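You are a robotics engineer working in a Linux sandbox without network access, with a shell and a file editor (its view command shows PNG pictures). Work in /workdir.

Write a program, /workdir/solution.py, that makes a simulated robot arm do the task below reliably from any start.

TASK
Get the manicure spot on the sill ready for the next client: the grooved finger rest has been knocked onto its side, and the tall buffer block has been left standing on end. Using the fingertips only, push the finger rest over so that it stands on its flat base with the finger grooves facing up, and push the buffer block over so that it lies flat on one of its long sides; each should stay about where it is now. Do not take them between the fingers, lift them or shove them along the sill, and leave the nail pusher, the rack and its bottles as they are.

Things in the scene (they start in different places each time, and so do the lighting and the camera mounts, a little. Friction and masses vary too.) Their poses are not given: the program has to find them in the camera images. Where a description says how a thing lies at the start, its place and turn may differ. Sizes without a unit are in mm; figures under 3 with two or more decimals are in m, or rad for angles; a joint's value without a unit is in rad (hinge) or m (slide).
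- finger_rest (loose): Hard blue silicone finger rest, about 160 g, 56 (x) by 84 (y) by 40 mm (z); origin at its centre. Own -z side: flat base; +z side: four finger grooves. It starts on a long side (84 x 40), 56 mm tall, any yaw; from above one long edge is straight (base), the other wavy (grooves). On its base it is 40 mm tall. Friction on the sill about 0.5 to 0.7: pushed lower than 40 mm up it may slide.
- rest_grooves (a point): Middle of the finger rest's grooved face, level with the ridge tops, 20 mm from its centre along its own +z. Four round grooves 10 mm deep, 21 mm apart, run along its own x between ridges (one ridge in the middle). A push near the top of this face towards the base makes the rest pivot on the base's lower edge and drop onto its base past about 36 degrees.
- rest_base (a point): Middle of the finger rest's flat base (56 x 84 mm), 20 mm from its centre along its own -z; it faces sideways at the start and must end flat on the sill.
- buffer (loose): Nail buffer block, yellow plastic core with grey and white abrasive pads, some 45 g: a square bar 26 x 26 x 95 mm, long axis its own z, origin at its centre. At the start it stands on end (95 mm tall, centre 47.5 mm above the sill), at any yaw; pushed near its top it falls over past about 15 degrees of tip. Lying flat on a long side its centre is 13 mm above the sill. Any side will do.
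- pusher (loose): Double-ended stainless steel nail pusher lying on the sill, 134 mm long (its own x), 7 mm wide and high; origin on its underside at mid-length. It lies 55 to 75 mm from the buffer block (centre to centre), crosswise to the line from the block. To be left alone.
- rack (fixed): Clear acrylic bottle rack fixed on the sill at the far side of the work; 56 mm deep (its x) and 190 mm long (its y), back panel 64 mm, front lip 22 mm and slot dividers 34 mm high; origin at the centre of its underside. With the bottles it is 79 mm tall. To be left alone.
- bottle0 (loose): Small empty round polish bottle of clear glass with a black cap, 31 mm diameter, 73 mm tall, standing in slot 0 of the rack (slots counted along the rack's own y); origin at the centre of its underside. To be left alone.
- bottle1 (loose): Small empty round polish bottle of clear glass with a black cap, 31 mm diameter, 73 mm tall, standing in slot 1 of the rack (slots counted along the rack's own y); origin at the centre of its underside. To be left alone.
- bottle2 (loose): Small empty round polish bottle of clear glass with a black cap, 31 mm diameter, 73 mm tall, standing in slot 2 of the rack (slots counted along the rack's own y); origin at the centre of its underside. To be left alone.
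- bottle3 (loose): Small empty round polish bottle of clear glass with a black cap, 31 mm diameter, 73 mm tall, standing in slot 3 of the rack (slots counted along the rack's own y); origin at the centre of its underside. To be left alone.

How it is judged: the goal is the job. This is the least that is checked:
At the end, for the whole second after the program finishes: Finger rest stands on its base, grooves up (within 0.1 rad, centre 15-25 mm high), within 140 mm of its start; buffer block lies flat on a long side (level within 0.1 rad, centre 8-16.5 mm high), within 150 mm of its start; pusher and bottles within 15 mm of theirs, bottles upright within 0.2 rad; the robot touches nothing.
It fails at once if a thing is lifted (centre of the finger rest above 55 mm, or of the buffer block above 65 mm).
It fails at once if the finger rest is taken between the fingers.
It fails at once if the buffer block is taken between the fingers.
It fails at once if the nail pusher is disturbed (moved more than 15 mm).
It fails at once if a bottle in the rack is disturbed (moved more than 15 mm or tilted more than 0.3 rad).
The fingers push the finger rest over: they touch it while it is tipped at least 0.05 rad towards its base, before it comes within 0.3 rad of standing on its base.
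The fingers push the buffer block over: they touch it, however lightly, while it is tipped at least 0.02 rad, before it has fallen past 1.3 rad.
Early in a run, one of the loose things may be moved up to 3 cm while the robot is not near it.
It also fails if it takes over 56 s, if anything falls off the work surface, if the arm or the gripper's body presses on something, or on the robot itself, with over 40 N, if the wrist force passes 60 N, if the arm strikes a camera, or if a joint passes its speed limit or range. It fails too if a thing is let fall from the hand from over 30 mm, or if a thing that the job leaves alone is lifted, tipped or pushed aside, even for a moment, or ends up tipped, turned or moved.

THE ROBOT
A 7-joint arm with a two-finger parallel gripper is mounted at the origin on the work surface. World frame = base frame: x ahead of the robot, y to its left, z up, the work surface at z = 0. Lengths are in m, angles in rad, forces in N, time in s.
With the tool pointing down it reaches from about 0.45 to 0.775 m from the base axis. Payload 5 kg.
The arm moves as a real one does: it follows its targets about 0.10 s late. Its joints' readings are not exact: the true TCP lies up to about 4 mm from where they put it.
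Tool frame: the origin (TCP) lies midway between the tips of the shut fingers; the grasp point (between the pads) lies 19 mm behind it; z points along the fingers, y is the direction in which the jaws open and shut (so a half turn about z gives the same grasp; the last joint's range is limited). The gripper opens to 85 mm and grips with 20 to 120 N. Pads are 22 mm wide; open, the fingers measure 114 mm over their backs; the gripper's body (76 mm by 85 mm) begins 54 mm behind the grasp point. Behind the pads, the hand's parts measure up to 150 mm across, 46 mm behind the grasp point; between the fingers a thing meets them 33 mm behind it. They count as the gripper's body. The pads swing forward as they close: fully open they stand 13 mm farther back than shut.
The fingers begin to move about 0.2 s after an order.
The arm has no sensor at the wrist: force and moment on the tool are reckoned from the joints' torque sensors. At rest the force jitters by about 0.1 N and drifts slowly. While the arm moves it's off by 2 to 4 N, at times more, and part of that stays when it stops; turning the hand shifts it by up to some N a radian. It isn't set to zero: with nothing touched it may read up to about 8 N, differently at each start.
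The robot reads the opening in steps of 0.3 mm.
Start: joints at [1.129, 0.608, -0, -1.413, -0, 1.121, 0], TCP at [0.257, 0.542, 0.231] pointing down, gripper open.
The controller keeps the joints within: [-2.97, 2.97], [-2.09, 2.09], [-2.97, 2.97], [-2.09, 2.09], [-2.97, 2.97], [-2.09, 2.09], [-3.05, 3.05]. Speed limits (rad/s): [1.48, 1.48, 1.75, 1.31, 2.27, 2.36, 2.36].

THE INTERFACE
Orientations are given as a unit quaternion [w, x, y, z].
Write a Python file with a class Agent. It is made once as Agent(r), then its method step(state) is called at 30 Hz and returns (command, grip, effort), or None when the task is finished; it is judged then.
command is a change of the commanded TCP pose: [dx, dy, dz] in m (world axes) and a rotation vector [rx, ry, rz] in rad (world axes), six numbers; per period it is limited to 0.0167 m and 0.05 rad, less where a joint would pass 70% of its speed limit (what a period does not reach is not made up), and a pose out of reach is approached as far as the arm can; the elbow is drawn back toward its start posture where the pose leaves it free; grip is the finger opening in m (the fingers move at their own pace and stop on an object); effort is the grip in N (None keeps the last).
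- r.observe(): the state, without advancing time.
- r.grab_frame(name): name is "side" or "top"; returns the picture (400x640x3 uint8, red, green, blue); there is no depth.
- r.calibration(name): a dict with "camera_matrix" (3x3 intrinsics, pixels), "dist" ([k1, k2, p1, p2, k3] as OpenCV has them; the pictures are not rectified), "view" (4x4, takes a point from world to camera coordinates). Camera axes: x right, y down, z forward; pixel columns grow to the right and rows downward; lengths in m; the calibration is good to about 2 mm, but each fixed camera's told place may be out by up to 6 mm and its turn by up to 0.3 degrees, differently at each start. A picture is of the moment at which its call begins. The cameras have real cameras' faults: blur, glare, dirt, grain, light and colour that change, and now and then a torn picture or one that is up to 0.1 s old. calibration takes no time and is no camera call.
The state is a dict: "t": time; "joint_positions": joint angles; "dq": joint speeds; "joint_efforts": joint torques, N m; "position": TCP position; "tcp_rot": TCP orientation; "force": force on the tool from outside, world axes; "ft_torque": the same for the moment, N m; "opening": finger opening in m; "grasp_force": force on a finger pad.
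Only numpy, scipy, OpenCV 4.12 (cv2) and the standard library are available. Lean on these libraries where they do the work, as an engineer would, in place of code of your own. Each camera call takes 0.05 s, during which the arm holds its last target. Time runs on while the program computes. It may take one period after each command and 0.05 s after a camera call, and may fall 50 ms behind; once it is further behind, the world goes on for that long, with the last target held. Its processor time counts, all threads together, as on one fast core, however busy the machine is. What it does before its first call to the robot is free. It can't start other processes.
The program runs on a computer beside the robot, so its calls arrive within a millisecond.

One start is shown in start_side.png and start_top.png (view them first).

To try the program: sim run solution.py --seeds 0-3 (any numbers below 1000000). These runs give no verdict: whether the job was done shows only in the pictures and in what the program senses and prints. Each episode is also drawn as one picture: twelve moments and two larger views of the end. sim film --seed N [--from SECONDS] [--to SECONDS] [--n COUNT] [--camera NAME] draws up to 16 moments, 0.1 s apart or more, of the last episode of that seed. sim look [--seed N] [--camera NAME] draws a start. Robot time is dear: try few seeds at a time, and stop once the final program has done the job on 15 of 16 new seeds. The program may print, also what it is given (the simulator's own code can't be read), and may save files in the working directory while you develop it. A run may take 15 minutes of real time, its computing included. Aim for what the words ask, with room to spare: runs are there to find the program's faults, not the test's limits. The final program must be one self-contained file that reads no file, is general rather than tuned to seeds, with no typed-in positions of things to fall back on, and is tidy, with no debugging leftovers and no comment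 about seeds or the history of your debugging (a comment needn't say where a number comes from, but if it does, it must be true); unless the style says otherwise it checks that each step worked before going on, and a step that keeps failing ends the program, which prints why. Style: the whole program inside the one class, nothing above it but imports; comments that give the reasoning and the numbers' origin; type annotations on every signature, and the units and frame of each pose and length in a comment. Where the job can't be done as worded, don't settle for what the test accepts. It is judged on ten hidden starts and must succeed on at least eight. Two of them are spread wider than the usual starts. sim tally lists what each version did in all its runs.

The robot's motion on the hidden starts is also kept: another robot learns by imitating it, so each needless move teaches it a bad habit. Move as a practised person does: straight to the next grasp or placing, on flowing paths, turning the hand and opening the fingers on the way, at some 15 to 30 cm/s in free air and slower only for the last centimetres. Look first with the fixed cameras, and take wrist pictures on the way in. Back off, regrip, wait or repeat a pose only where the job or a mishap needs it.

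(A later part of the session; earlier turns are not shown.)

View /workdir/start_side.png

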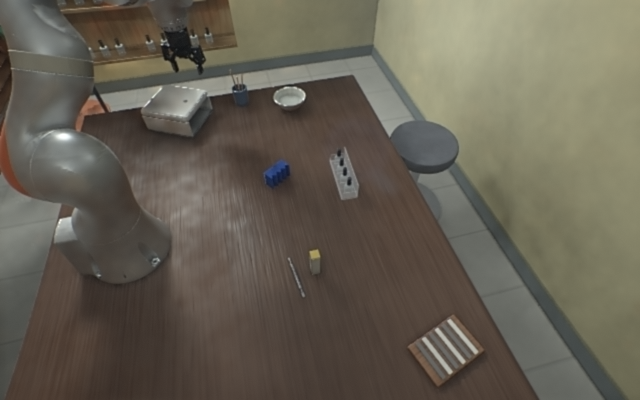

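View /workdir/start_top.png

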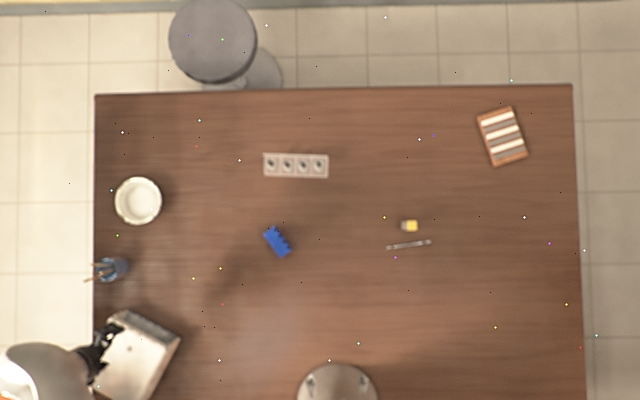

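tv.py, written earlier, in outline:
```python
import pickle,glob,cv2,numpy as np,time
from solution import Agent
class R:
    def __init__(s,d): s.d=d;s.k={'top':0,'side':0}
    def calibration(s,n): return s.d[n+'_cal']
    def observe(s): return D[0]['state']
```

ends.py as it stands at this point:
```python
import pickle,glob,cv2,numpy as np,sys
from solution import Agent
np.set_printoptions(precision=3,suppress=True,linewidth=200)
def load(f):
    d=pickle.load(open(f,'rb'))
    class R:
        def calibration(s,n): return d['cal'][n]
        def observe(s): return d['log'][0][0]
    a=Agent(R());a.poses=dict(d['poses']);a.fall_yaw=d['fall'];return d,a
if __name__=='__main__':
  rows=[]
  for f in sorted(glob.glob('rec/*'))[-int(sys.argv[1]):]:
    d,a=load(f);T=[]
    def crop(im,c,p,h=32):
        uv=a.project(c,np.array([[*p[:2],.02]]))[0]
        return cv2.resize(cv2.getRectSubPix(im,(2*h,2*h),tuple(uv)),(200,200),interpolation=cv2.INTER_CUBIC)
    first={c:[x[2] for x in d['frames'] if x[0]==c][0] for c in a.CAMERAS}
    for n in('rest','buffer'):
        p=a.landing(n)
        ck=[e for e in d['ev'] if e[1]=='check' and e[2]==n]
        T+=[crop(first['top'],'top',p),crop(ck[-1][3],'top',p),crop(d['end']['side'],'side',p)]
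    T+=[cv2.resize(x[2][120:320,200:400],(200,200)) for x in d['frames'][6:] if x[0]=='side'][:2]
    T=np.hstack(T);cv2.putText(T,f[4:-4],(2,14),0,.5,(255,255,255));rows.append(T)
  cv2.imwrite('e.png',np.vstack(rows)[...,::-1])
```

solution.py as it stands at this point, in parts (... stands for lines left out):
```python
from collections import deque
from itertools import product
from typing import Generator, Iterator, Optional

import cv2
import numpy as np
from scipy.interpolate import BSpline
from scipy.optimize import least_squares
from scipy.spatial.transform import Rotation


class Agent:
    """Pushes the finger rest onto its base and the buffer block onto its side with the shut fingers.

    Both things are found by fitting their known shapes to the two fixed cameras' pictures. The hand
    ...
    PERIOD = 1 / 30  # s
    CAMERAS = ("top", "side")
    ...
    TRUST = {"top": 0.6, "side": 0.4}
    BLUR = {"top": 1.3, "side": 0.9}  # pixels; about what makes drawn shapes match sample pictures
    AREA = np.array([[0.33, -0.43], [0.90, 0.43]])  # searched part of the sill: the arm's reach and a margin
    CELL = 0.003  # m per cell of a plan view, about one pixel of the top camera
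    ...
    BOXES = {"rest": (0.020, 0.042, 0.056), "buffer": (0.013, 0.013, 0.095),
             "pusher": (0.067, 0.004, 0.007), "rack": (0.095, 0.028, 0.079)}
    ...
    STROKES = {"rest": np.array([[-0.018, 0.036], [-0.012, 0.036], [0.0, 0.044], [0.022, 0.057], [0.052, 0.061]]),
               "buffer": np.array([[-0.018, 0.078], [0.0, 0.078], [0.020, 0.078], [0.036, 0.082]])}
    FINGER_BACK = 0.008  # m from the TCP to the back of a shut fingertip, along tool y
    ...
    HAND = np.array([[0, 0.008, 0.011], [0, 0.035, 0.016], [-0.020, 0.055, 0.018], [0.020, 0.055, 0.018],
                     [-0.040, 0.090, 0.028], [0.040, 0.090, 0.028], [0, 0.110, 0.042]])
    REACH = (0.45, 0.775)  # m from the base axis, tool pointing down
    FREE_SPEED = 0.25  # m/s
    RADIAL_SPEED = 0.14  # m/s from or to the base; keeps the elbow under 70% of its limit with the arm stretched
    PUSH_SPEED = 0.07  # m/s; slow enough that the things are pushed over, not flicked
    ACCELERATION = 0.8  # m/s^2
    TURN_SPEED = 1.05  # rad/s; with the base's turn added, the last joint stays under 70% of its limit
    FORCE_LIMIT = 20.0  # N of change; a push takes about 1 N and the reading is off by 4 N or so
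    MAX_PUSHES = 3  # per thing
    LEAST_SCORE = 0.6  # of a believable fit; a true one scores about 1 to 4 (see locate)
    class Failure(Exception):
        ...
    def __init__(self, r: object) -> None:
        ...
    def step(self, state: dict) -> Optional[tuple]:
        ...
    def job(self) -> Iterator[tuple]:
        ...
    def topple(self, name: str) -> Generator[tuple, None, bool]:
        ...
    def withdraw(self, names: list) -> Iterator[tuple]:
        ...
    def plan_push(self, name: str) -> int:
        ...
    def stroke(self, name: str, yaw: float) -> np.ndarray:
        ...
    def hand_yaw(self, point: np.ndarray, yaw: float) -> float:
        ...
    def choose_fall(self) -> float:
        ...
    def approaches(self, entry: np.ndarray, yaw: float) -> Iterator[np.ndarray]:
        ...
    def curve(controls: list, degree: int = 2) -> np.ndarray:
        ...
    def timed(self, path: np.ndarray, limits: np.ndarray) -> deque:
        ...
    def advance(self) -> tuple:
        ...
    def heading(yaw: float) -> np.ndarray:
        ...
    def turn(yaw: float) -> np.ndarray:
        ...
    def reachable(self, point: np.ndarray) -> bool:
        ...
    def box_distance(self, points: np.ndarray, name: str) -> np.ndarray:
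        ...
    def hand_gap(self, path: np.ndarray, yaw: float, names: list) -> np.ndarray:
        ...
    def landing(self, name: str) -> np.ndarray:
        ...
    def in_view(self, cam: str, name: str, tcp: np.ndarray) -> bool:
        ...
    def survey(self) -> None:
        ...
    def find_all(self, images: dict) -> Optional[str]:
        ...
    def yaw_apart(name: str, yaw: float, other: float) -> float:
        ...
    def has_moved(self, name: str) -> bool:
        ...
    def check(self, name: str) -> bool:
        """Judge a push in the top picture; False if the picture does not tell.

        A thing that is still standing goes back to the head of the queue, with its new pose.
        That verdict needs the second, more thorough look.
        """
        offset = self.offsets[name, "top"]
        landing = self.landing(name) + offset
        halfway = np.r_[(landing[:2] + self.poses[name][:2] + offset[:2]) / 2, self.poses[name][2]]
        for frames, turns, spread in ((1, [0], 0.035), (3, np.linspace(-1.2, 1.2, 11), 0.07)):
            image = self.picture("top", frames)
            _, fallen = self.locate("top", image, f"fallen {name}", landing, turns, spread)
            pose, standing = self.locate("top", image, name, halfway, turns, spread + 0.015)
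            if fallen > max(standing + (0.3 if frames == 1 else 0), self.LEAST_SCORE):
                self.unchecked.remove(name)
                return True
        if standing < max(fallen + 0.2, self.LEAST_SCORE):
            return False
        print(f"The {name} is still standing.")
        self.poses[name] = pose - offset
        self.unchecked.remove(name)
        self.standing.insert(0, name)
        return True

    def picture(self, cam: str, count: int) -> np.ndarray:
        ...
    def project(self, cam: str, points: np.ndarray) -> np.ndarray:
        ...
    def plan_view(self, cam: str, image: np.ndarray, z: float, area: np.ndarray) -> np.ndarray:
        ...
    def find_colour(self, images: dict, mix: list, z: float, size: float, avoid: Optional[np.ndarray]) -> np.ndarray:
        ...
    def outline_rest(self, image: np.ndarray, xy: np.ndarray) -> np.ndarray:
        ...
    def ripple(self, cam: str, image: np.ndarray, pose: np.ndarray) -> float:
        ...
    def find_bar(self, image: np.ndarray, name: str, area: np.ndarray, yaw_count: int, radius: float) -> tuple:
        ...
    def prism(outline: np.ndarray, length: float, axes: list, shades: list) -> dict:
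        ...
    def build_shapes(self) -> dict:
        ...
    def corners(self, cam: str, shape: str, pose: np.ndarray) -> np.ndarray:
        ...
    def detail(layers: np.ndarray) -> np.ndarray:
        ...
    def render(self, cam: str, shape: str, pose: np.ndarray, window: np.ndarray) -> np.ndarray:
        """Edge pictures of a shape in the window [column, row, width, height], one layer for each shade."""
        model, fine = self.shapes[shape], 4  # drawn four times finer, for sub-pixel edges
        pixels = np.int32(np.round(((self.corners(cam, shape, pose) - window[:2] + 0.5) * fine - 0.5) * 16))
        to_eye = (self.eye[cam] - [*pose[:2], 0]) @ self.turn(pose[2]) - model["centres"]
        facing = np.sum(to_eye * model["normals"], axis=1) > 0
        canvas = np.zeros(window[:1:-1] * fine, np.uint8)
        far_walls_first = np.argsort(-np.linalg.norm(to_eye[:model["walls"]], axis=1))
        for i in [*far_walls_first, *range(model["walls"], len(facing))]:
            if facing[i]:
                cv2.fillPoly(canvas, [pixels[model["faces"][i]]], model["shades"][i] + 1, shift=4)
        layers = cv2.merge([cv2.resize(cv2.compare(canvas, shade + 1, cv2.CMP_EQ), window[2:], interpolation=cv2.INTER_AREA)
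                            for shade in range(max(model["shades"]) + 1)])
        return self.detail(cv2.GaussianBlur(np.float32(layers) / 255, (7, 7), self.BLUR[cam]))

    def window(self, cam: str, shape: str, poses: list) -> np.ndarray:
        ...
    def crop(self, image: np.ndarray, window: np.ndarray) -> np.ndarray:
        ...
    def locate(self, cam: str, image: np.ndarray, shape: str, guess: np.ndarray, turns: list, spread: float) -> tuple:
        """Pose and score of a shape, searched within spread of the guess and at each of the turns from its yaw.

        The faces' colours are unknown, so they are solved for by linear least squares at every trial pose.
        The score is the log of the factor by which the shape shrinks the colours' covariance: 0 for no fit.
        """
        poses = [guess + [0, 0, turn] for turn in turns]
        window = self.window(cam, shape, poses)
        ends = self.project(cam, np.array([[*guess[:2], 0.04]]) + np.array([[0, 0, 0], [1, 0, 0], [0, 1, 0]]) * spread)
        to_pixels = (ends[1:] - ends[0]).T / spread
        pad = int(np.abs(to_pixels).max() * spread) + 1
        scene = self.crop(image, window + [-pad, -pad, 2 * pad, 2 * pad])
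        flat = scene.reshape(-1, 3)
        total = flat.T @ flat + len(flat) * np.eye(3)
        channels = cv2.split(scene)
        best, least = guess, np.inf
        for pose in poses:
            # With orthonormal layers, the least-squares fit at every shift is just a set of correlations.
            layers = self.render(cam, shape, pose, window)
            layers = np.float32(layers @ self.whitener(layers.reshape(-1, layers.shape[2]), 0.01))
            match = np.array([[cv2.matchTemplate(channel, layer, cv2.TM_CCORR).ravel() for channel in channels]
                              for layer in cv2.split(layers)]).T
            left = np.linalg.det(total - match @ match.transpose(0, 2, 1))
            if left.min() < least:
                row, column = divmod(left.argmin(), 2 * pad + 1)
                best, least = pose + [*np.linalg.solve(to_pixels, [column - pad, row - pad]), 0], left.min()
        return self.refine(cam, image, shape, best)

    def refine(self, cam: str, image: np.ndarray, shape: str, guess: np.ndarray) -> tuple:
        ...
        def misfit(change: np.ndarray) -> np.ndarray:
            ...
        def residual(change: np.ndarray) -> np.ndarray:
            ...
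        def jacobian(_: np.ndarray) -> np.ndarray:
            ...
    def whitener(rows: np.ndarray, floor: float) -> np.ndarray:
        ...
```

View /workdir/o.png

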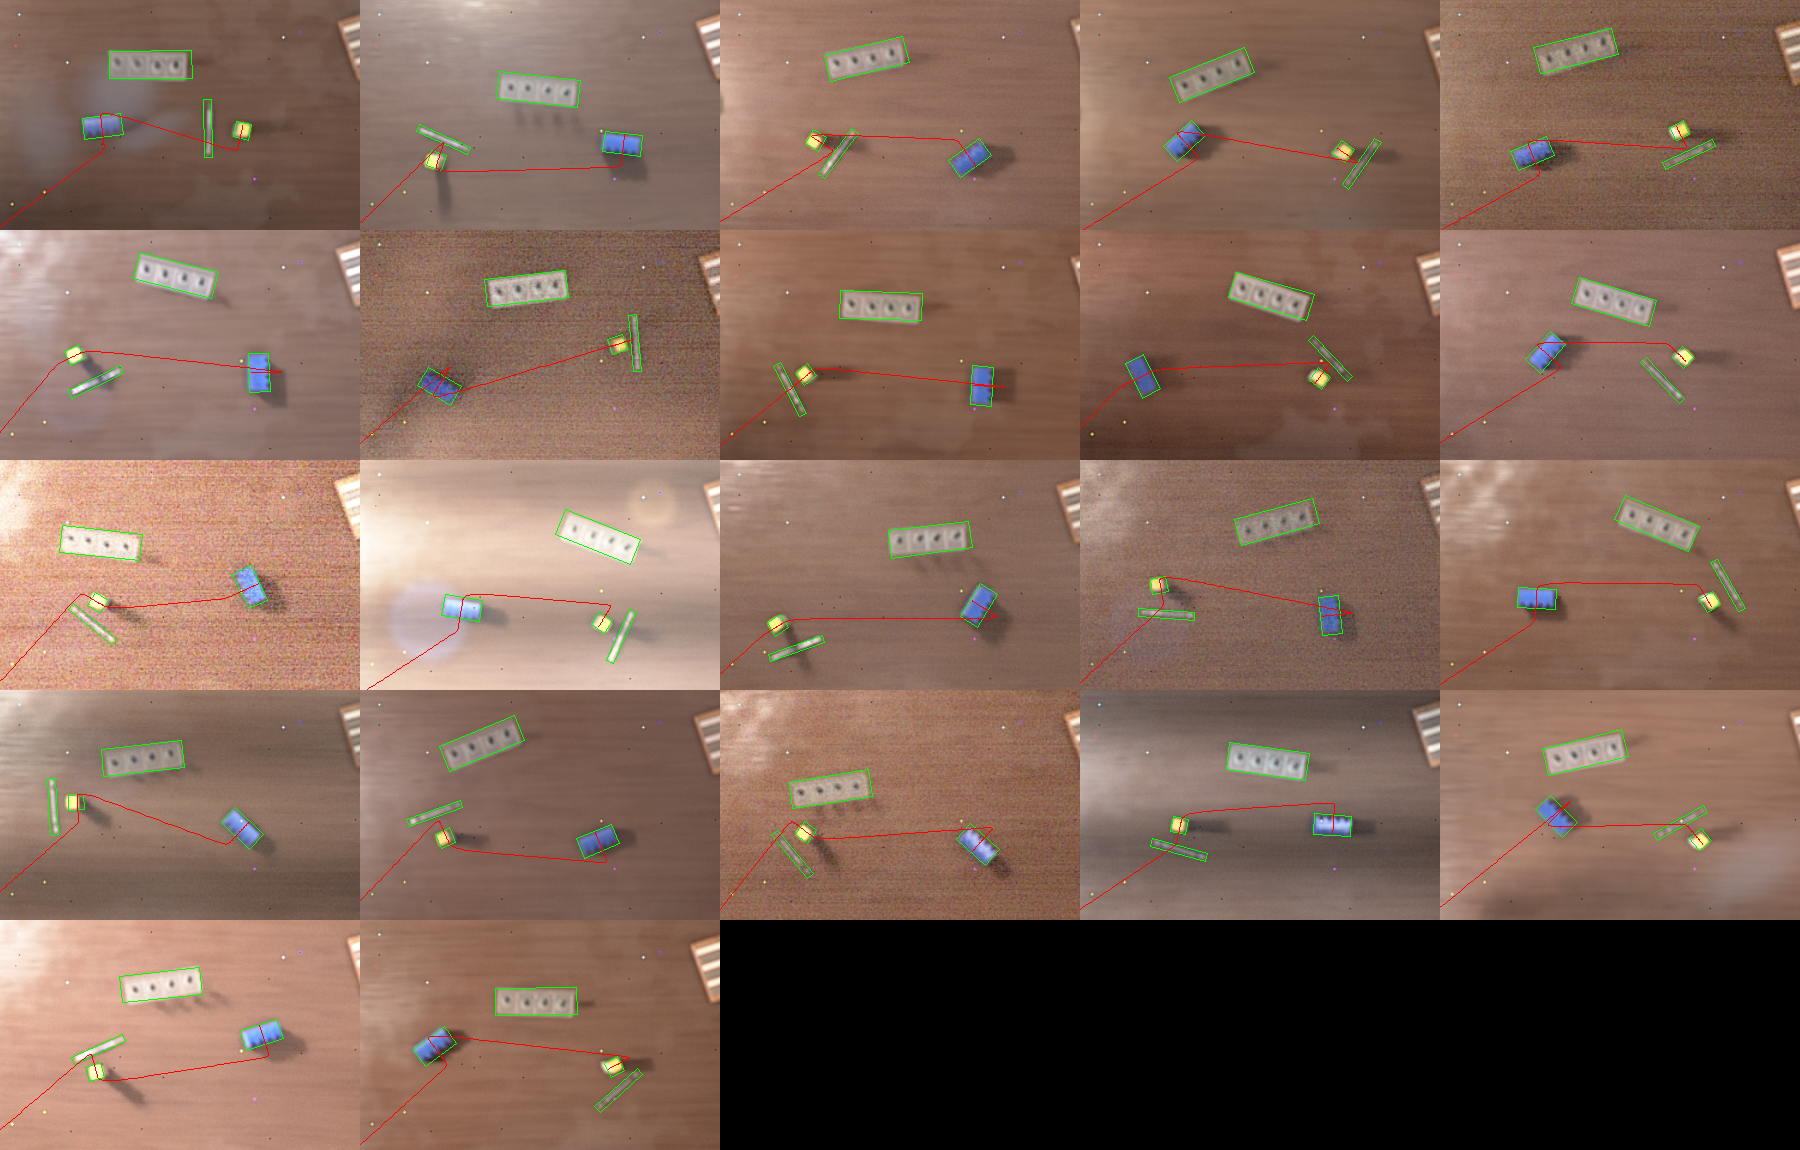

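```bash
cd /workdir; python3 - <<'E'
s=open('solution.py').read()
i=s.index("            match = np.array([[cv2.matchTemplate");j=s.index("            left = np.linalg.det(total")
s=s[:i]+'''            match = fftconvolve(scene.transpose(2, 0, 1)[:, None], layers[::-1, ::-1].transpose(2, 0, 1)[None], "valid", axes=(2, 3))
            match = match.reshape(3, layers.shape[2], -1).transpose(2, 0, 1)
'''+s[j:]
s=s.replace("        channels = cv2.split(scene)\n","").replace("from scipy.spatial","from scipy.signal import fftconvolve\nfrom scipy.spatial")
open('solution.py','w').write(s)
E
cat > t5.py <<'E'
from tv import *
import ends,cProfile,pstats,io,contextlib
def spy(a):
    L=[];o=a.locate
    a.locate=lambda *x:(L.append(o(*x)),L[-1])[1];return L
rng=np.random.default_rng(0)
for i,d in enumerate(D):
    a=Agent(R(d));a.survey();L=spy(a);out=[]
    for n in('rest','buffer'):
        true=a.poses[n].copy();an=rng.uniform(0,7)
        a.poses[n]=true+[.03*np.cos(an),.03*np.sin(an),0];t0=time.process_time();m=a.has_moved(n);dt=time.process_time()-t0
        out+=[n,m,((a.poses[n]-true)*[1e3,1e3,57]).round(0),round(dt,3)]
        a.poses[n]=true+[*(-.02*a.heading(true[2])),rng.uniform(-.5,.5)];a.fall_yaw[n]=a.poses[n][2];a.unchecked=[n];a.standing=[];L.clear()
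        with contextlib.redirect_stdout(io.StringIO()): ok=a.check(n)
        out+=[ok,len(a.standing),np.array([l[1] for l in L]).round(1),round(np.linalg.norm((a.poses[n]-true)[:2])*1e3),'|']
    print(i,*out)
for f in sorted(glob.glob('rec/*')):
    d,a=ends.load(f);L=spy(a)
    for e in d['ev']:
        if e[1]=='check':
            n=e[2];a.r.grab_frame=lambda c:e[3];a.offsets[n,'top']=np.zeros(3);a.unchecked=[n];L.clear();t0=time.process_time()
            print(f,n,a.check(n),a.standing,[round(l[1],2) for l in L],round(time.process_time()-t0,3))
a=Agent(R(D[1]));a.survey()
cProfile.run('for _ in range(20):a.has_moved("rest")','pr');pstats.Stats('pr').sort_stats('tottime').print_stats(8)
E
OPENBLAS_NUM_THREADS=1 python3 t5.py
```

```text
0 rest True [-0.  0. -0.] 0.09 True 1 [0.3 1.3 0.5 2.2] 0 | buffer True [1. 1. 0.] 0.052 True 1 [0.3 2.8 1.4 4.6] 0 |
1 rest True [ 0. -0. -0.] 0.101 True 1 [0.2 0.2 0.5 2.9] 0 | buffer True [-0.  0.  5.] 0.051 True 1 [0.4 3.5 1.2 3.7] 0 |
2 rest True [ 0. -1.  0.] 0.116 True 1 [0.2 0.4 0.6 2.4] 1 | buffer True [-0. -0.  2.] 0.05 True 1 [0.4 2.1 1.  2.7] 1 |
3 rest True [-0. -1.  0.] 0.088 True 1 [0.2 0.3 0.5 2.8] 1 | buffer True [0. 0. 1.] 0.056 True 1 [0.3 3.8 0.7 4. ] 1 |
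4 rest True [-1.  0.  0.] 0.088 True 1 [0.4 1.8 0.4 2. ] 0 | buffer True [ 0.  0. -1.] 0.056 True 1 [0.3 3.3 0.8 3.9] 0 |
5 rest True [ 1.  0. -1.] 0.11 True 1 [0.4 0.7 1.  2.2] 0 | buffer True [-1. -1. -2.] 0.051 True 1 [0.6 1.6 0.6 1.6] 1 |
6 rest True [-0.  0. -0.] 0.06 True 1 [0.3 1.4 0.3 1.5] 1 | buffer True [-0.  0.  1.] 0.039 True 1 [0.2 1.3 0.5 2.1] 1 |
7 rest True [1. 1. 0.] 0.073 True 1 [0.7 2.6 0.7 2.8] 0 | buffer True [ 1.  2. -1.] 0.033 True 1 [0.5 2.6 1.1 2.8] 0 |
8 rest True [ 1.  0. -1.] 0.057 True 1 [0.4 1.8 0.5 2.5] 1 | buffer True [0. 0. 1.] 0.034 True 1 [0.4 3.9 0.7 4.1] 0 |
9 rest True [ 0. -0. -0.] 0.059 True 1 [0.3 0.6 0.6 2.9] 0 | buffer True [-0. -0.  0.] 0.037 True 1 [0.3 3.2 0.7 3.2] 1 |
10 rest True [ 0.  0. -0.] 0.073 True 1 [0.5 1.1 0.6 1.4] 0 | buffer True [-1.  1.  4.] 0.032 True 1 [0.2 0.6 0.4 1. ] 0 |
11 rest True [ 1. -1. -1.] 0.046 True 1 [0.2 0.3 0.9 2.7] 0 | buffer True [ 0. -2. -0.] 0.033 True 1 [0.4 1.5 0.4 1.6] 0 |
12 rest True [-1. -0. -0.] 0.07 True 1 [0.3 0.7 1.  3. ] 0 | buffer True [-0.  1.  1.] 0.039 True 1 [0.4 3.3 0.4 3.4] 1 |
13 rest True [ 0. -0.  0.] 0.074 True 1 [0.2 0.2 0.6 2. ] 0 | buffer True [-0.  0. -2.] 0.043 True 1 [0.2 2.3 0.2 2.5] 0 |
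14 rest True [-0.  0. -0.] 0.055 True 1 [0.5 0.6 0.6 2.9] 1 | buffer True [ 0. -0.  0.] 0.036 True 1 [0.3 2.4 0.8 4. ] 0 |
15 rest True [ 0.  1. -1.] 0.068 True 1 [0.3 0.7 0.7 2.4] 0 | buffer True [ 1.  0. -1.] 0.033 True 1 [0.5 2.3 1.2 2.6] 0 |
16 rest True [ 1. -1.  0.] 0.074 True 1 [0.6 2.  0.7 2.6] 0 | buffer True [ -0.  -1. -11.] 0.033 True 1 [0.4 2.1 1.2 3.6] 0 |
17 rest True [ 0. -0.  0.] 0.091 True 1 [0.2 0.3 0.5 1.9] 0 | buffer True [0. 1. 1.] 0.034 True 1 [0.3 1.3 0.4 1.6] 0 |
18 rest True [-0.  0.  0.] 0.068 True 1 [0.2 0.2 0.6 2.2] 1 | buffer True [ 0. -1.  4.] 0.035 True 1 [0.4 3.3 0.9 2.8] 2 |
19 rest True [-0.  1.  0.] 0.064 True 1 [0.2 0.1 0.5 3.1] 0 | buffer True [-0.  1. -1.] 0.036 True 1 [0.5 4.1 0.7 4.1] 0 |
20 rest True [0. 0. 0.] 0.073 True 1 [0.8 2.9 1.  3. ] 0 | buffer True [ 0.  1. -3.] 0.034 True 1 [0.4 1.1 0.5 1.1] 1 |
21 rest True [-0. -0. -0.] 0.06 True 1 [0.5 1.7 0.6 2.8] 1 | buffer True [-0.  1.  1.] 0.045 True 1 [0.4 2.6 0.6 3.6] 2 |
rec/0619533b.pkl rest True [] [1.7, 0.47] 0.073
rec/0619533b.pkl buffer True [] [3.05, 1.2] 0.027
rec/061953b1.pkl rest True [] [1.79, 0.39] 0.107
rec/061953b1.pkl buffer True [] [2.27, 0.38] 0.031
rec/06195524.pkl buffer True [] [4.18, 0.88] 0.064
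rec/06195524.pkl rest True [] [3.14, 0.49] 0.053
rec/06195563.pkl buffer True [] [3.24, 0.82] 0.067
rec/06195563.pkl rest True [] [2.66, 0.49] 0.063
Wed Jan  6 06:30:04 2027    pr

         60543 function calls in 0.719 seconds

   Ordered by: internal time
   List reduced from 210 to 8 due to restriction <8>

   ncalls  tottime  percall  cumtime  percall filename:lineno(function)
     1450    0.289    0.000    0.289    0.000 {compare}
       60    0.065    0.001    0.065    0.001 {built-in method scipy.fft._pocketfft.pypocketfft.c2r}
      390    0.046    0.000    0.046    0.000 {projectPoints}
      290    0.035    0.000    0.440    0.002 /workdir/solution.py:528(render)
     1450    0.026    0.000    0.026    0.000 {resize}
      120    0.024    0.000    0.024    0.000 {built-in method scipy.fft._pocketfft.pypocketfft.r2c}
       20    0.017    0.001    0.685    0.034 /workdir/solution.py:552(locate)
       20    0.016    0.001    0.033    0.002 /workdir/solution.py:401(picture)
```

```bash
cd /workdir; python3 - <<'E'
s=open('solution.py').read()
s=s.replace("cv2.compare(canvas, shade + 1, cv2.CMP_EQ)","cv2.inRange(canvas, shade + 1, shade + 1)")
s=s.replace('''        for frames, turns, spread in ((1, [0], 0.035), (3, np.linspace(-1.2, 1.2, 11), 0.07)):
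''','''        # The quick look tries only the expected yaw, so it must be twice as sure.
        for frames, turns, spread, least in ((1, [0], 0.035, 2 * self.LEAST_SCORE),
                                             (3, np.linspace(-1.2, 1.2, 11), 0.07, self.LEAST_SCORE)):
''').replace("max(standing + (0.3 if frames == 1 else 0), self.LEAST_SCORE)","max(standing, least)")
open('solution.py','w').write(s)
E
cat > summ.py <<'E'
from ends import *
for f in sorted(glob.glob('rec/*'))[-int(sys.argv[1]):]:
    d,a=load(f);o=[f[4:-4]];base={}
    for e in d['ev']:
        if e[1]=='check': o.append(f'[check {e[2]} {e[6]}]')
        elif e[0]<.1: pass
        elif e[1]=='side': o.append(f'{e[0]:.1f}s look {e[2]} {np.linalg.norm((e[4]-e[3])[:2])*1e3:.0f}mm s{e[5]:.1f};')
        elif 'fallen' in e[2]:
            v=a.turn(-e[3][2])@(e[4]-e[3]);o.append(f'{e[0]:.1f}s {e[2]} off({v[0]*1e3:.0f},{v[1]*1e3:.0f},{v[2]*57:.0f}) s{e[5]:.1f}')
        else: o.append(f'vs {e[5]:.1f}')
    t=np.array([l[0]['t'] for l in d['log']]);F=np.array([l[0]['force'] for l in d['log']])
    print(*o,'| holds',np.diff(t)[np.diff(t)>.04].round(2),'dF',np.linalg.norm(F-F[0],axis=1).max().round(1))
E
cat solution.py rec_tail.py > dev.py; sim run dev.py --seeds 100-105 | grep -v -e drawn -e printed; python3 summ.py 6; python3 ends.py 6; sim tally | tail -2
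```

View /workdir/e.png

```text
seed 100: ran (8.87 s)
  peaks (forces smoothed over 0.04 s; joint_speed as a share of its limit): {'wrist_N': 3.72, 'joint_speed': 0.58}
    Done: the rest stands on its base and the buffer lies flat.
    rec 06304411
seed 101: ran (9.72 s, 0.07 s of it while the program computed)
  peaks (forces smoothed over 0.04 s; joint_speed as a share of its limit): {'wrist_N': 4.17, 'joint_speed': 0.31}
    Done: the rest stands on its base and the buffer lies flat.
    rec 06304571
seed 102: ran (9.62 s, 0.07 s of it while the program computed)
  peaks (forces smoothed over 0.04 s; joint_speed as a share of its limit): {'wrist_N': 4.11, 'joint_speed': 0.36}
    Done: the rest stands on its base and the buffer lies flat.
    rec 063045e4
seed 103: ran (9.07 s, 0.06 s of it while the program computed)
  peaks (forces smoothed over 0.04 s; joint_speed as a share of its limit): {'wrist_N': 4.19, 'joint_speed': 0.55}
    Done: the rest stands on its base and the buffer lies flat.
    rec 0630471f
seed 104: ran (9.32 s, 0.09 s of it while the program computed)
  peaks (forces smoothed over 0.04 s; joint_speed as a share of its limit): {'wrist_N': 3.72, 'joint_speed': 0.59}
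    Done: the rest stands on its base and the buffer lies flat.
    rec 06310401
seed 105: ran (9.48 s)
  peaks (forces smoothed over 0.04 s; joint_speed as a share of its limit): {'wrist_N': 4.14, 'joint_speed': 0.58}
    Done: the rest stands on its base and the buffer lies flat.
    rec 0631069a
6 run
06304411 2.0s look rest 0mm s2.0; 4.8s fallen rest off(0,-3,1) s2.4 vs 0.5 [check rest True] 5.2s look buffer 0mm s1.9; 7.4s fallen buffer off(-3,-1,-1) s2.4 vs 0.8 [check buffer True] | holds [0.33 0.08 0.08 0.08] dF 6.6
06304571 2.4s look buffer 0mm s2.3; 4.9s fallen buffer off(-2,-2,-3) s3.5 vs 0.7 [check buffer True] 5.3s look rest 25mm s1.3; 5.3s look rest 25mm s1.3; 8.3s fallen rest off(1,2,0) s2.9 vs 0.5 [check rest True] | holds [0.41 0.08 0.08 0.13] dF 5.3
063045e4 2.2s look rest 22mm s1.8; 2.2s look rest 22mm s1.8; 5.2s fallen rest off(-2,1,-0) s2.3 vs 0.9 [check rest True] 5.9s look buffer 0mm s1.9; 8.2s fallen buffer off(-1,0,1) s3.2 vs 0.5 [check buffer True] | holds [0.4  0.13 0.08 0.08] dF 5.4
0630471f 2.2s look buffer 0mm s1.1; 4.5s fallen buffer off(-1,-0,-1) s4.5 vs 0.4 [check buffer True] 4.7s look rest 16mm s1.6; 4.7s look rest 16mm s1.6; 7.6s fallen rest off(-0,-3,-0) s2.6 vs 0.5 [check rest True] | holds [0.39 0.08 0.08 0.13] dF 5.0
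06310401 2.1s look rest 1mm s1.0; 4.9s fallen rest off(-0,-4,0) s2.3 vs 0.7 [check rest True] 5.6s look buffer 1mm s1.6; 7.9s fallen buffer off(-1,-3,-2) s2.7 vs 0.7 [check buffer True] | holds [0.42 0.08 0.08 0.08] dF 5.7
0631069a 2.0s look rest 27mm s1.3; 2.0s look rest 27mm s1.2; 5.1s fallen rest off(2,7,1) s2.4 vs 0.7 [check rest True] 5.8s look buffer 0mm s2.2; 8.0s fallen buffer off(-3,-3,-1) s3.8 vs 0.6 [check buffer True] | holds [0.33 0.13 0.08 0.08] dF 5.9
version 8, dev.py: 6 runs, on seeds 100-105; peak wrist force 4 N, highest fall 17 mm, largest shift of a thing to be left alone 0 mm
The program as it stands hasn't run.
```

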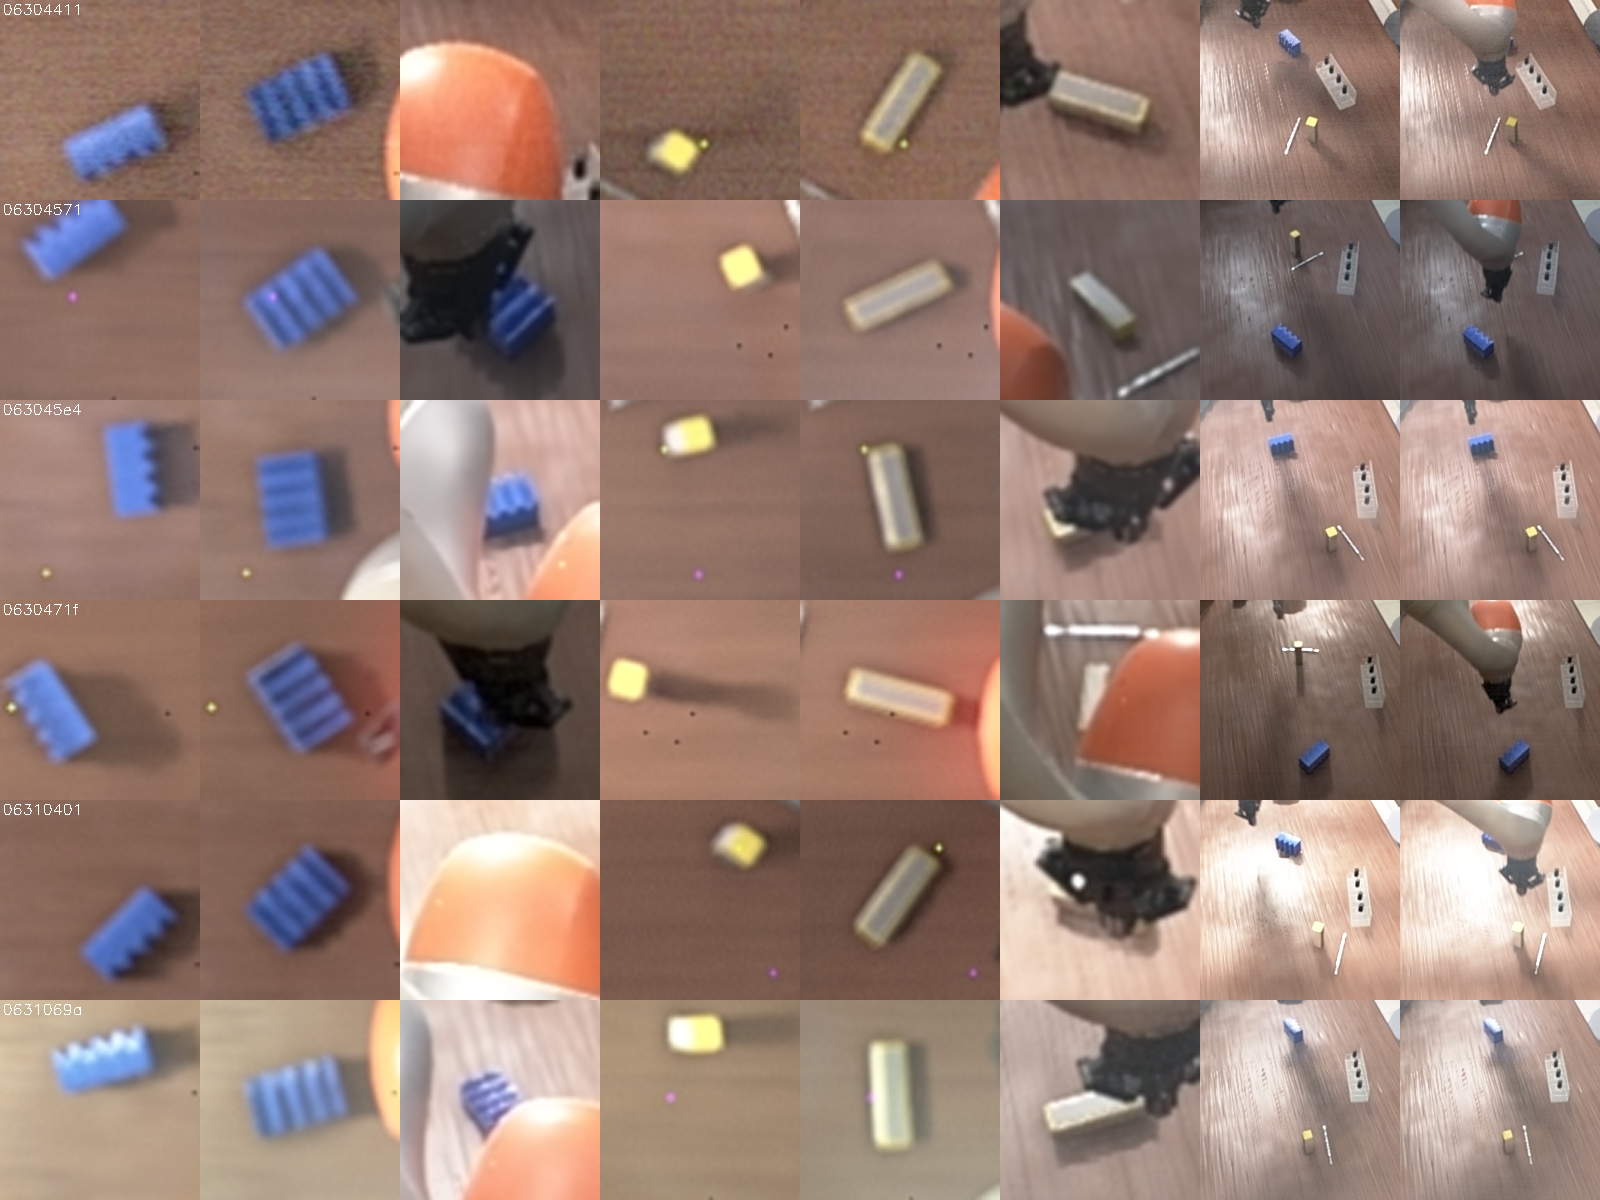

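```bash
cd /workdir; cat > traj.py <<'E'
from ends import *
rows=[]
for f in sorted(glob.glob('rec/*'))[-int(sys.argv[1]):]:
    d,a=load(f);t=np.array([l[0]['t'] for l in d['log']]);P=np.array([l[0]['position'] for l in d['log']])
    im=np.full((330,900,3),255,np.uint8)
    pl=lambda X,c:cv2.polylines(im,[np.int32(X*16)],False,c,1,cv2.LINE_AA,4)
    pl(np.c_[(.56-P[:,1])*900,(.72-P[:,0])*450*2*.5+0],(200,0,0)) if 0 else None
    pl(np.c_[(.56-P[:,1])*900,(.70-P[:,0])*900],(200,0,0));pl(np.c_[(.56-P[:,1])*900,330-P[:,2]*900],(0,150,0))
    v=np.linalg.norm(np.diff(P,axis=0),axis=1)/np.diff(t);pl(np.c_[t[1:]*40,100-v*350],(0,0,200))
    for n,p in a.poses.items():
        c=np.array([[1,1,0],[1,-1,0],[-1,-1,0],[-1,1,0],[1,1,0]])*a.BOXES[n]@a.turn(p[2]).T+[*p[:2],0];pl(np.c_[(.56-c[:,1])*900,(.70-c[:,0])*900],(0,0,0))
    cv2.rectangle(im,(0,0),(899,329),(0,0,0));rows.append(im)
    for e in d['ev']:
        if e[1]!='check' and e[2]=='fallen rest': print(f,(a.locate('top',np.float32(d['end']['top']),e[2],e[4],[0],.04)[0]-e[4]))
cv2.imwrite('tr.png',np.vstack([np.hstack(rows[i:i+2]) for i in range(0,len(rows),2)]))
E
python3 traj.py 6; sim film --seed 102 --from 2.9 --to 4.4 --n 12 --camera side
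```

View /workdir/tr.png

```text
rec/06304411.pkl [0. 0. 0.]
rec/06304571.pkl [0.    0.    0.002]
rec/063045e4.pkl [-0.     0.    -0.004]
rec/0630471f.pkl [0. 0. 0.]
rec/06310401.pkl [0. 0. 0.]
rec/0631069a.pkl [0. 0. 0.]
picture: /workdir/pics/part_0_102.png
```

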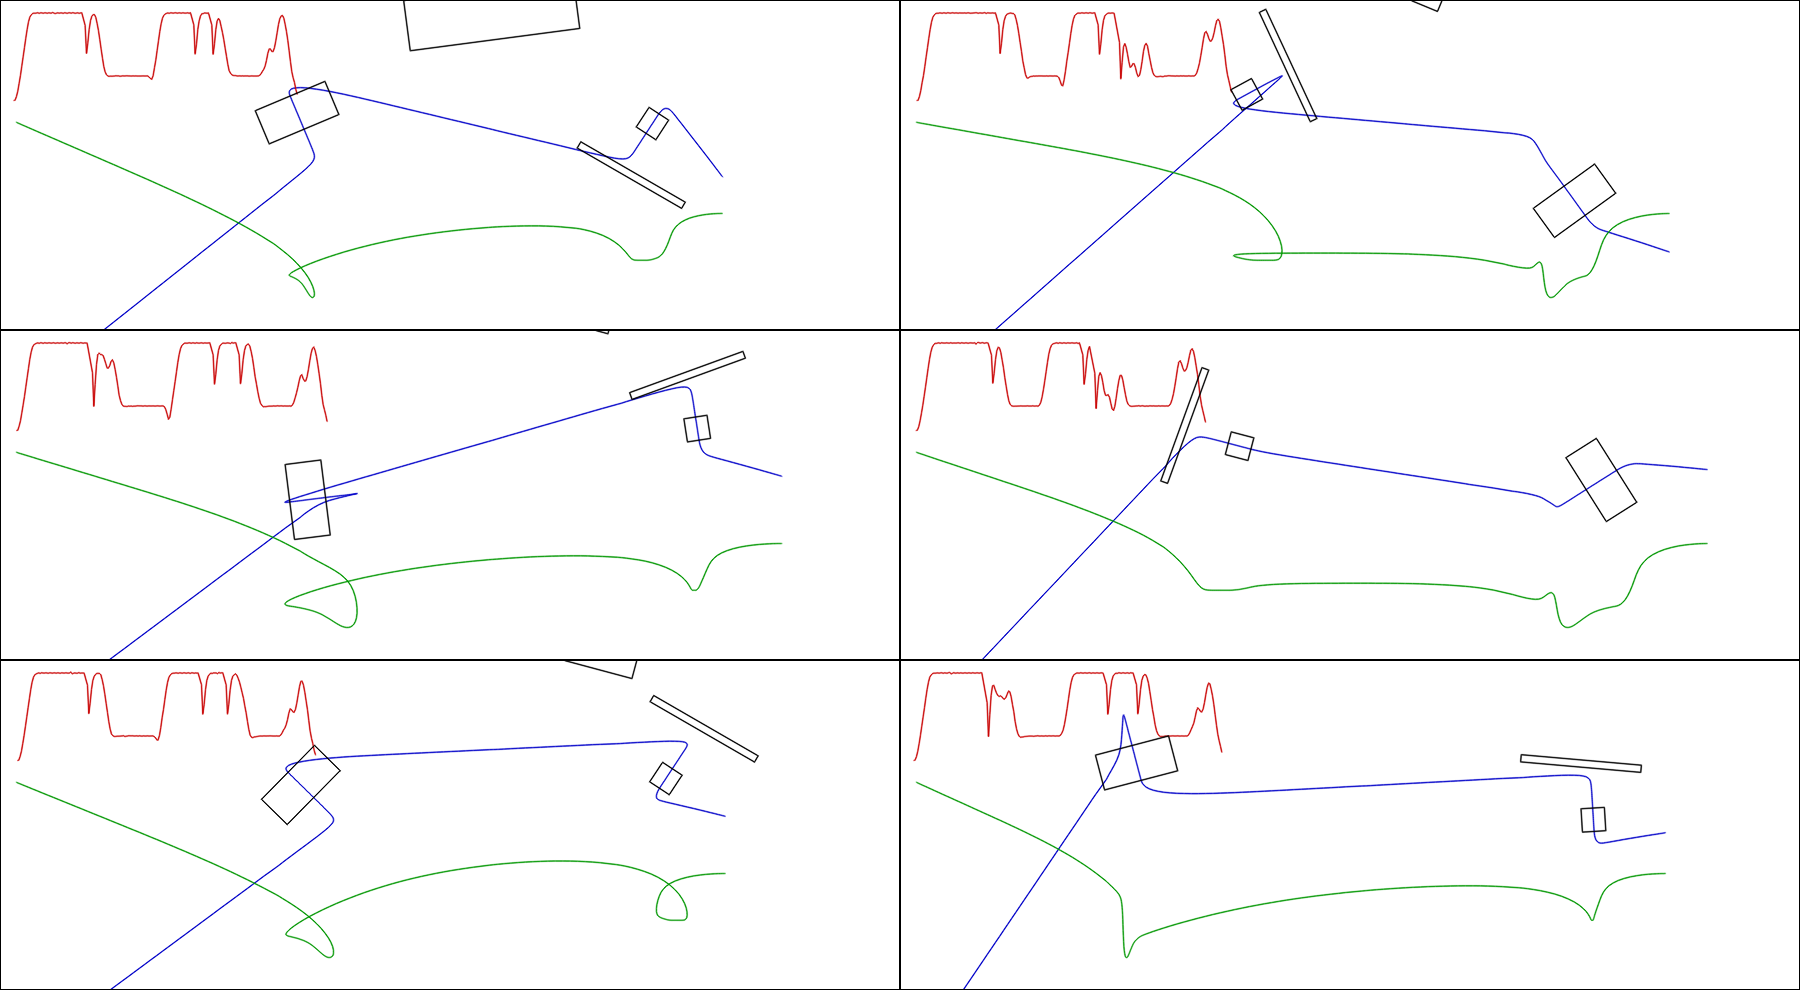

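View /workdir/pics/part_0_102.png

```bash
cd /workdir; sim film --seed 104 --from 2.8 --to 3.9 --n 4 --camera side; python3 -c "
import cv2;print(cv2.imread('pics/part_0_102.png').shape)"; ls pics
```

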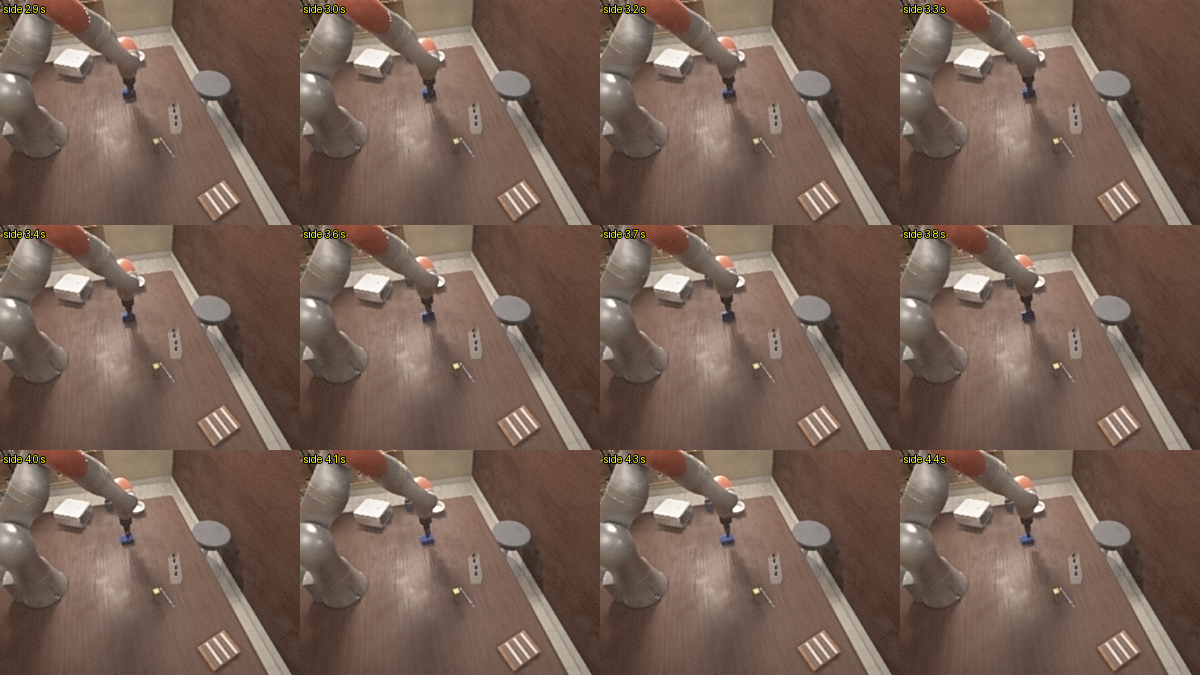

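```text
picture: /workdir/pics/part_1_104.png
(675, 1200, 3)
film_22_16.png
film_22_17.png
film_22_18.png
film_22_19.png
film_22_20.png
film_22_21.png
film_26_0.png
film_26_1.png
film_26_2.png
film_26_3.png
film_29_1.png
film_29_2.png
film_29_3.png
film_32_1.png
film_32_2.png
film_32_3.png
film_34_1.png
film_34_3.png
film_40_100.png
film_40_101.png
film_40_102.png
film_40_103.png
film_40_104.png
film_40_105.png
look_1.png
part_0_102.png
part_1_104.png
```

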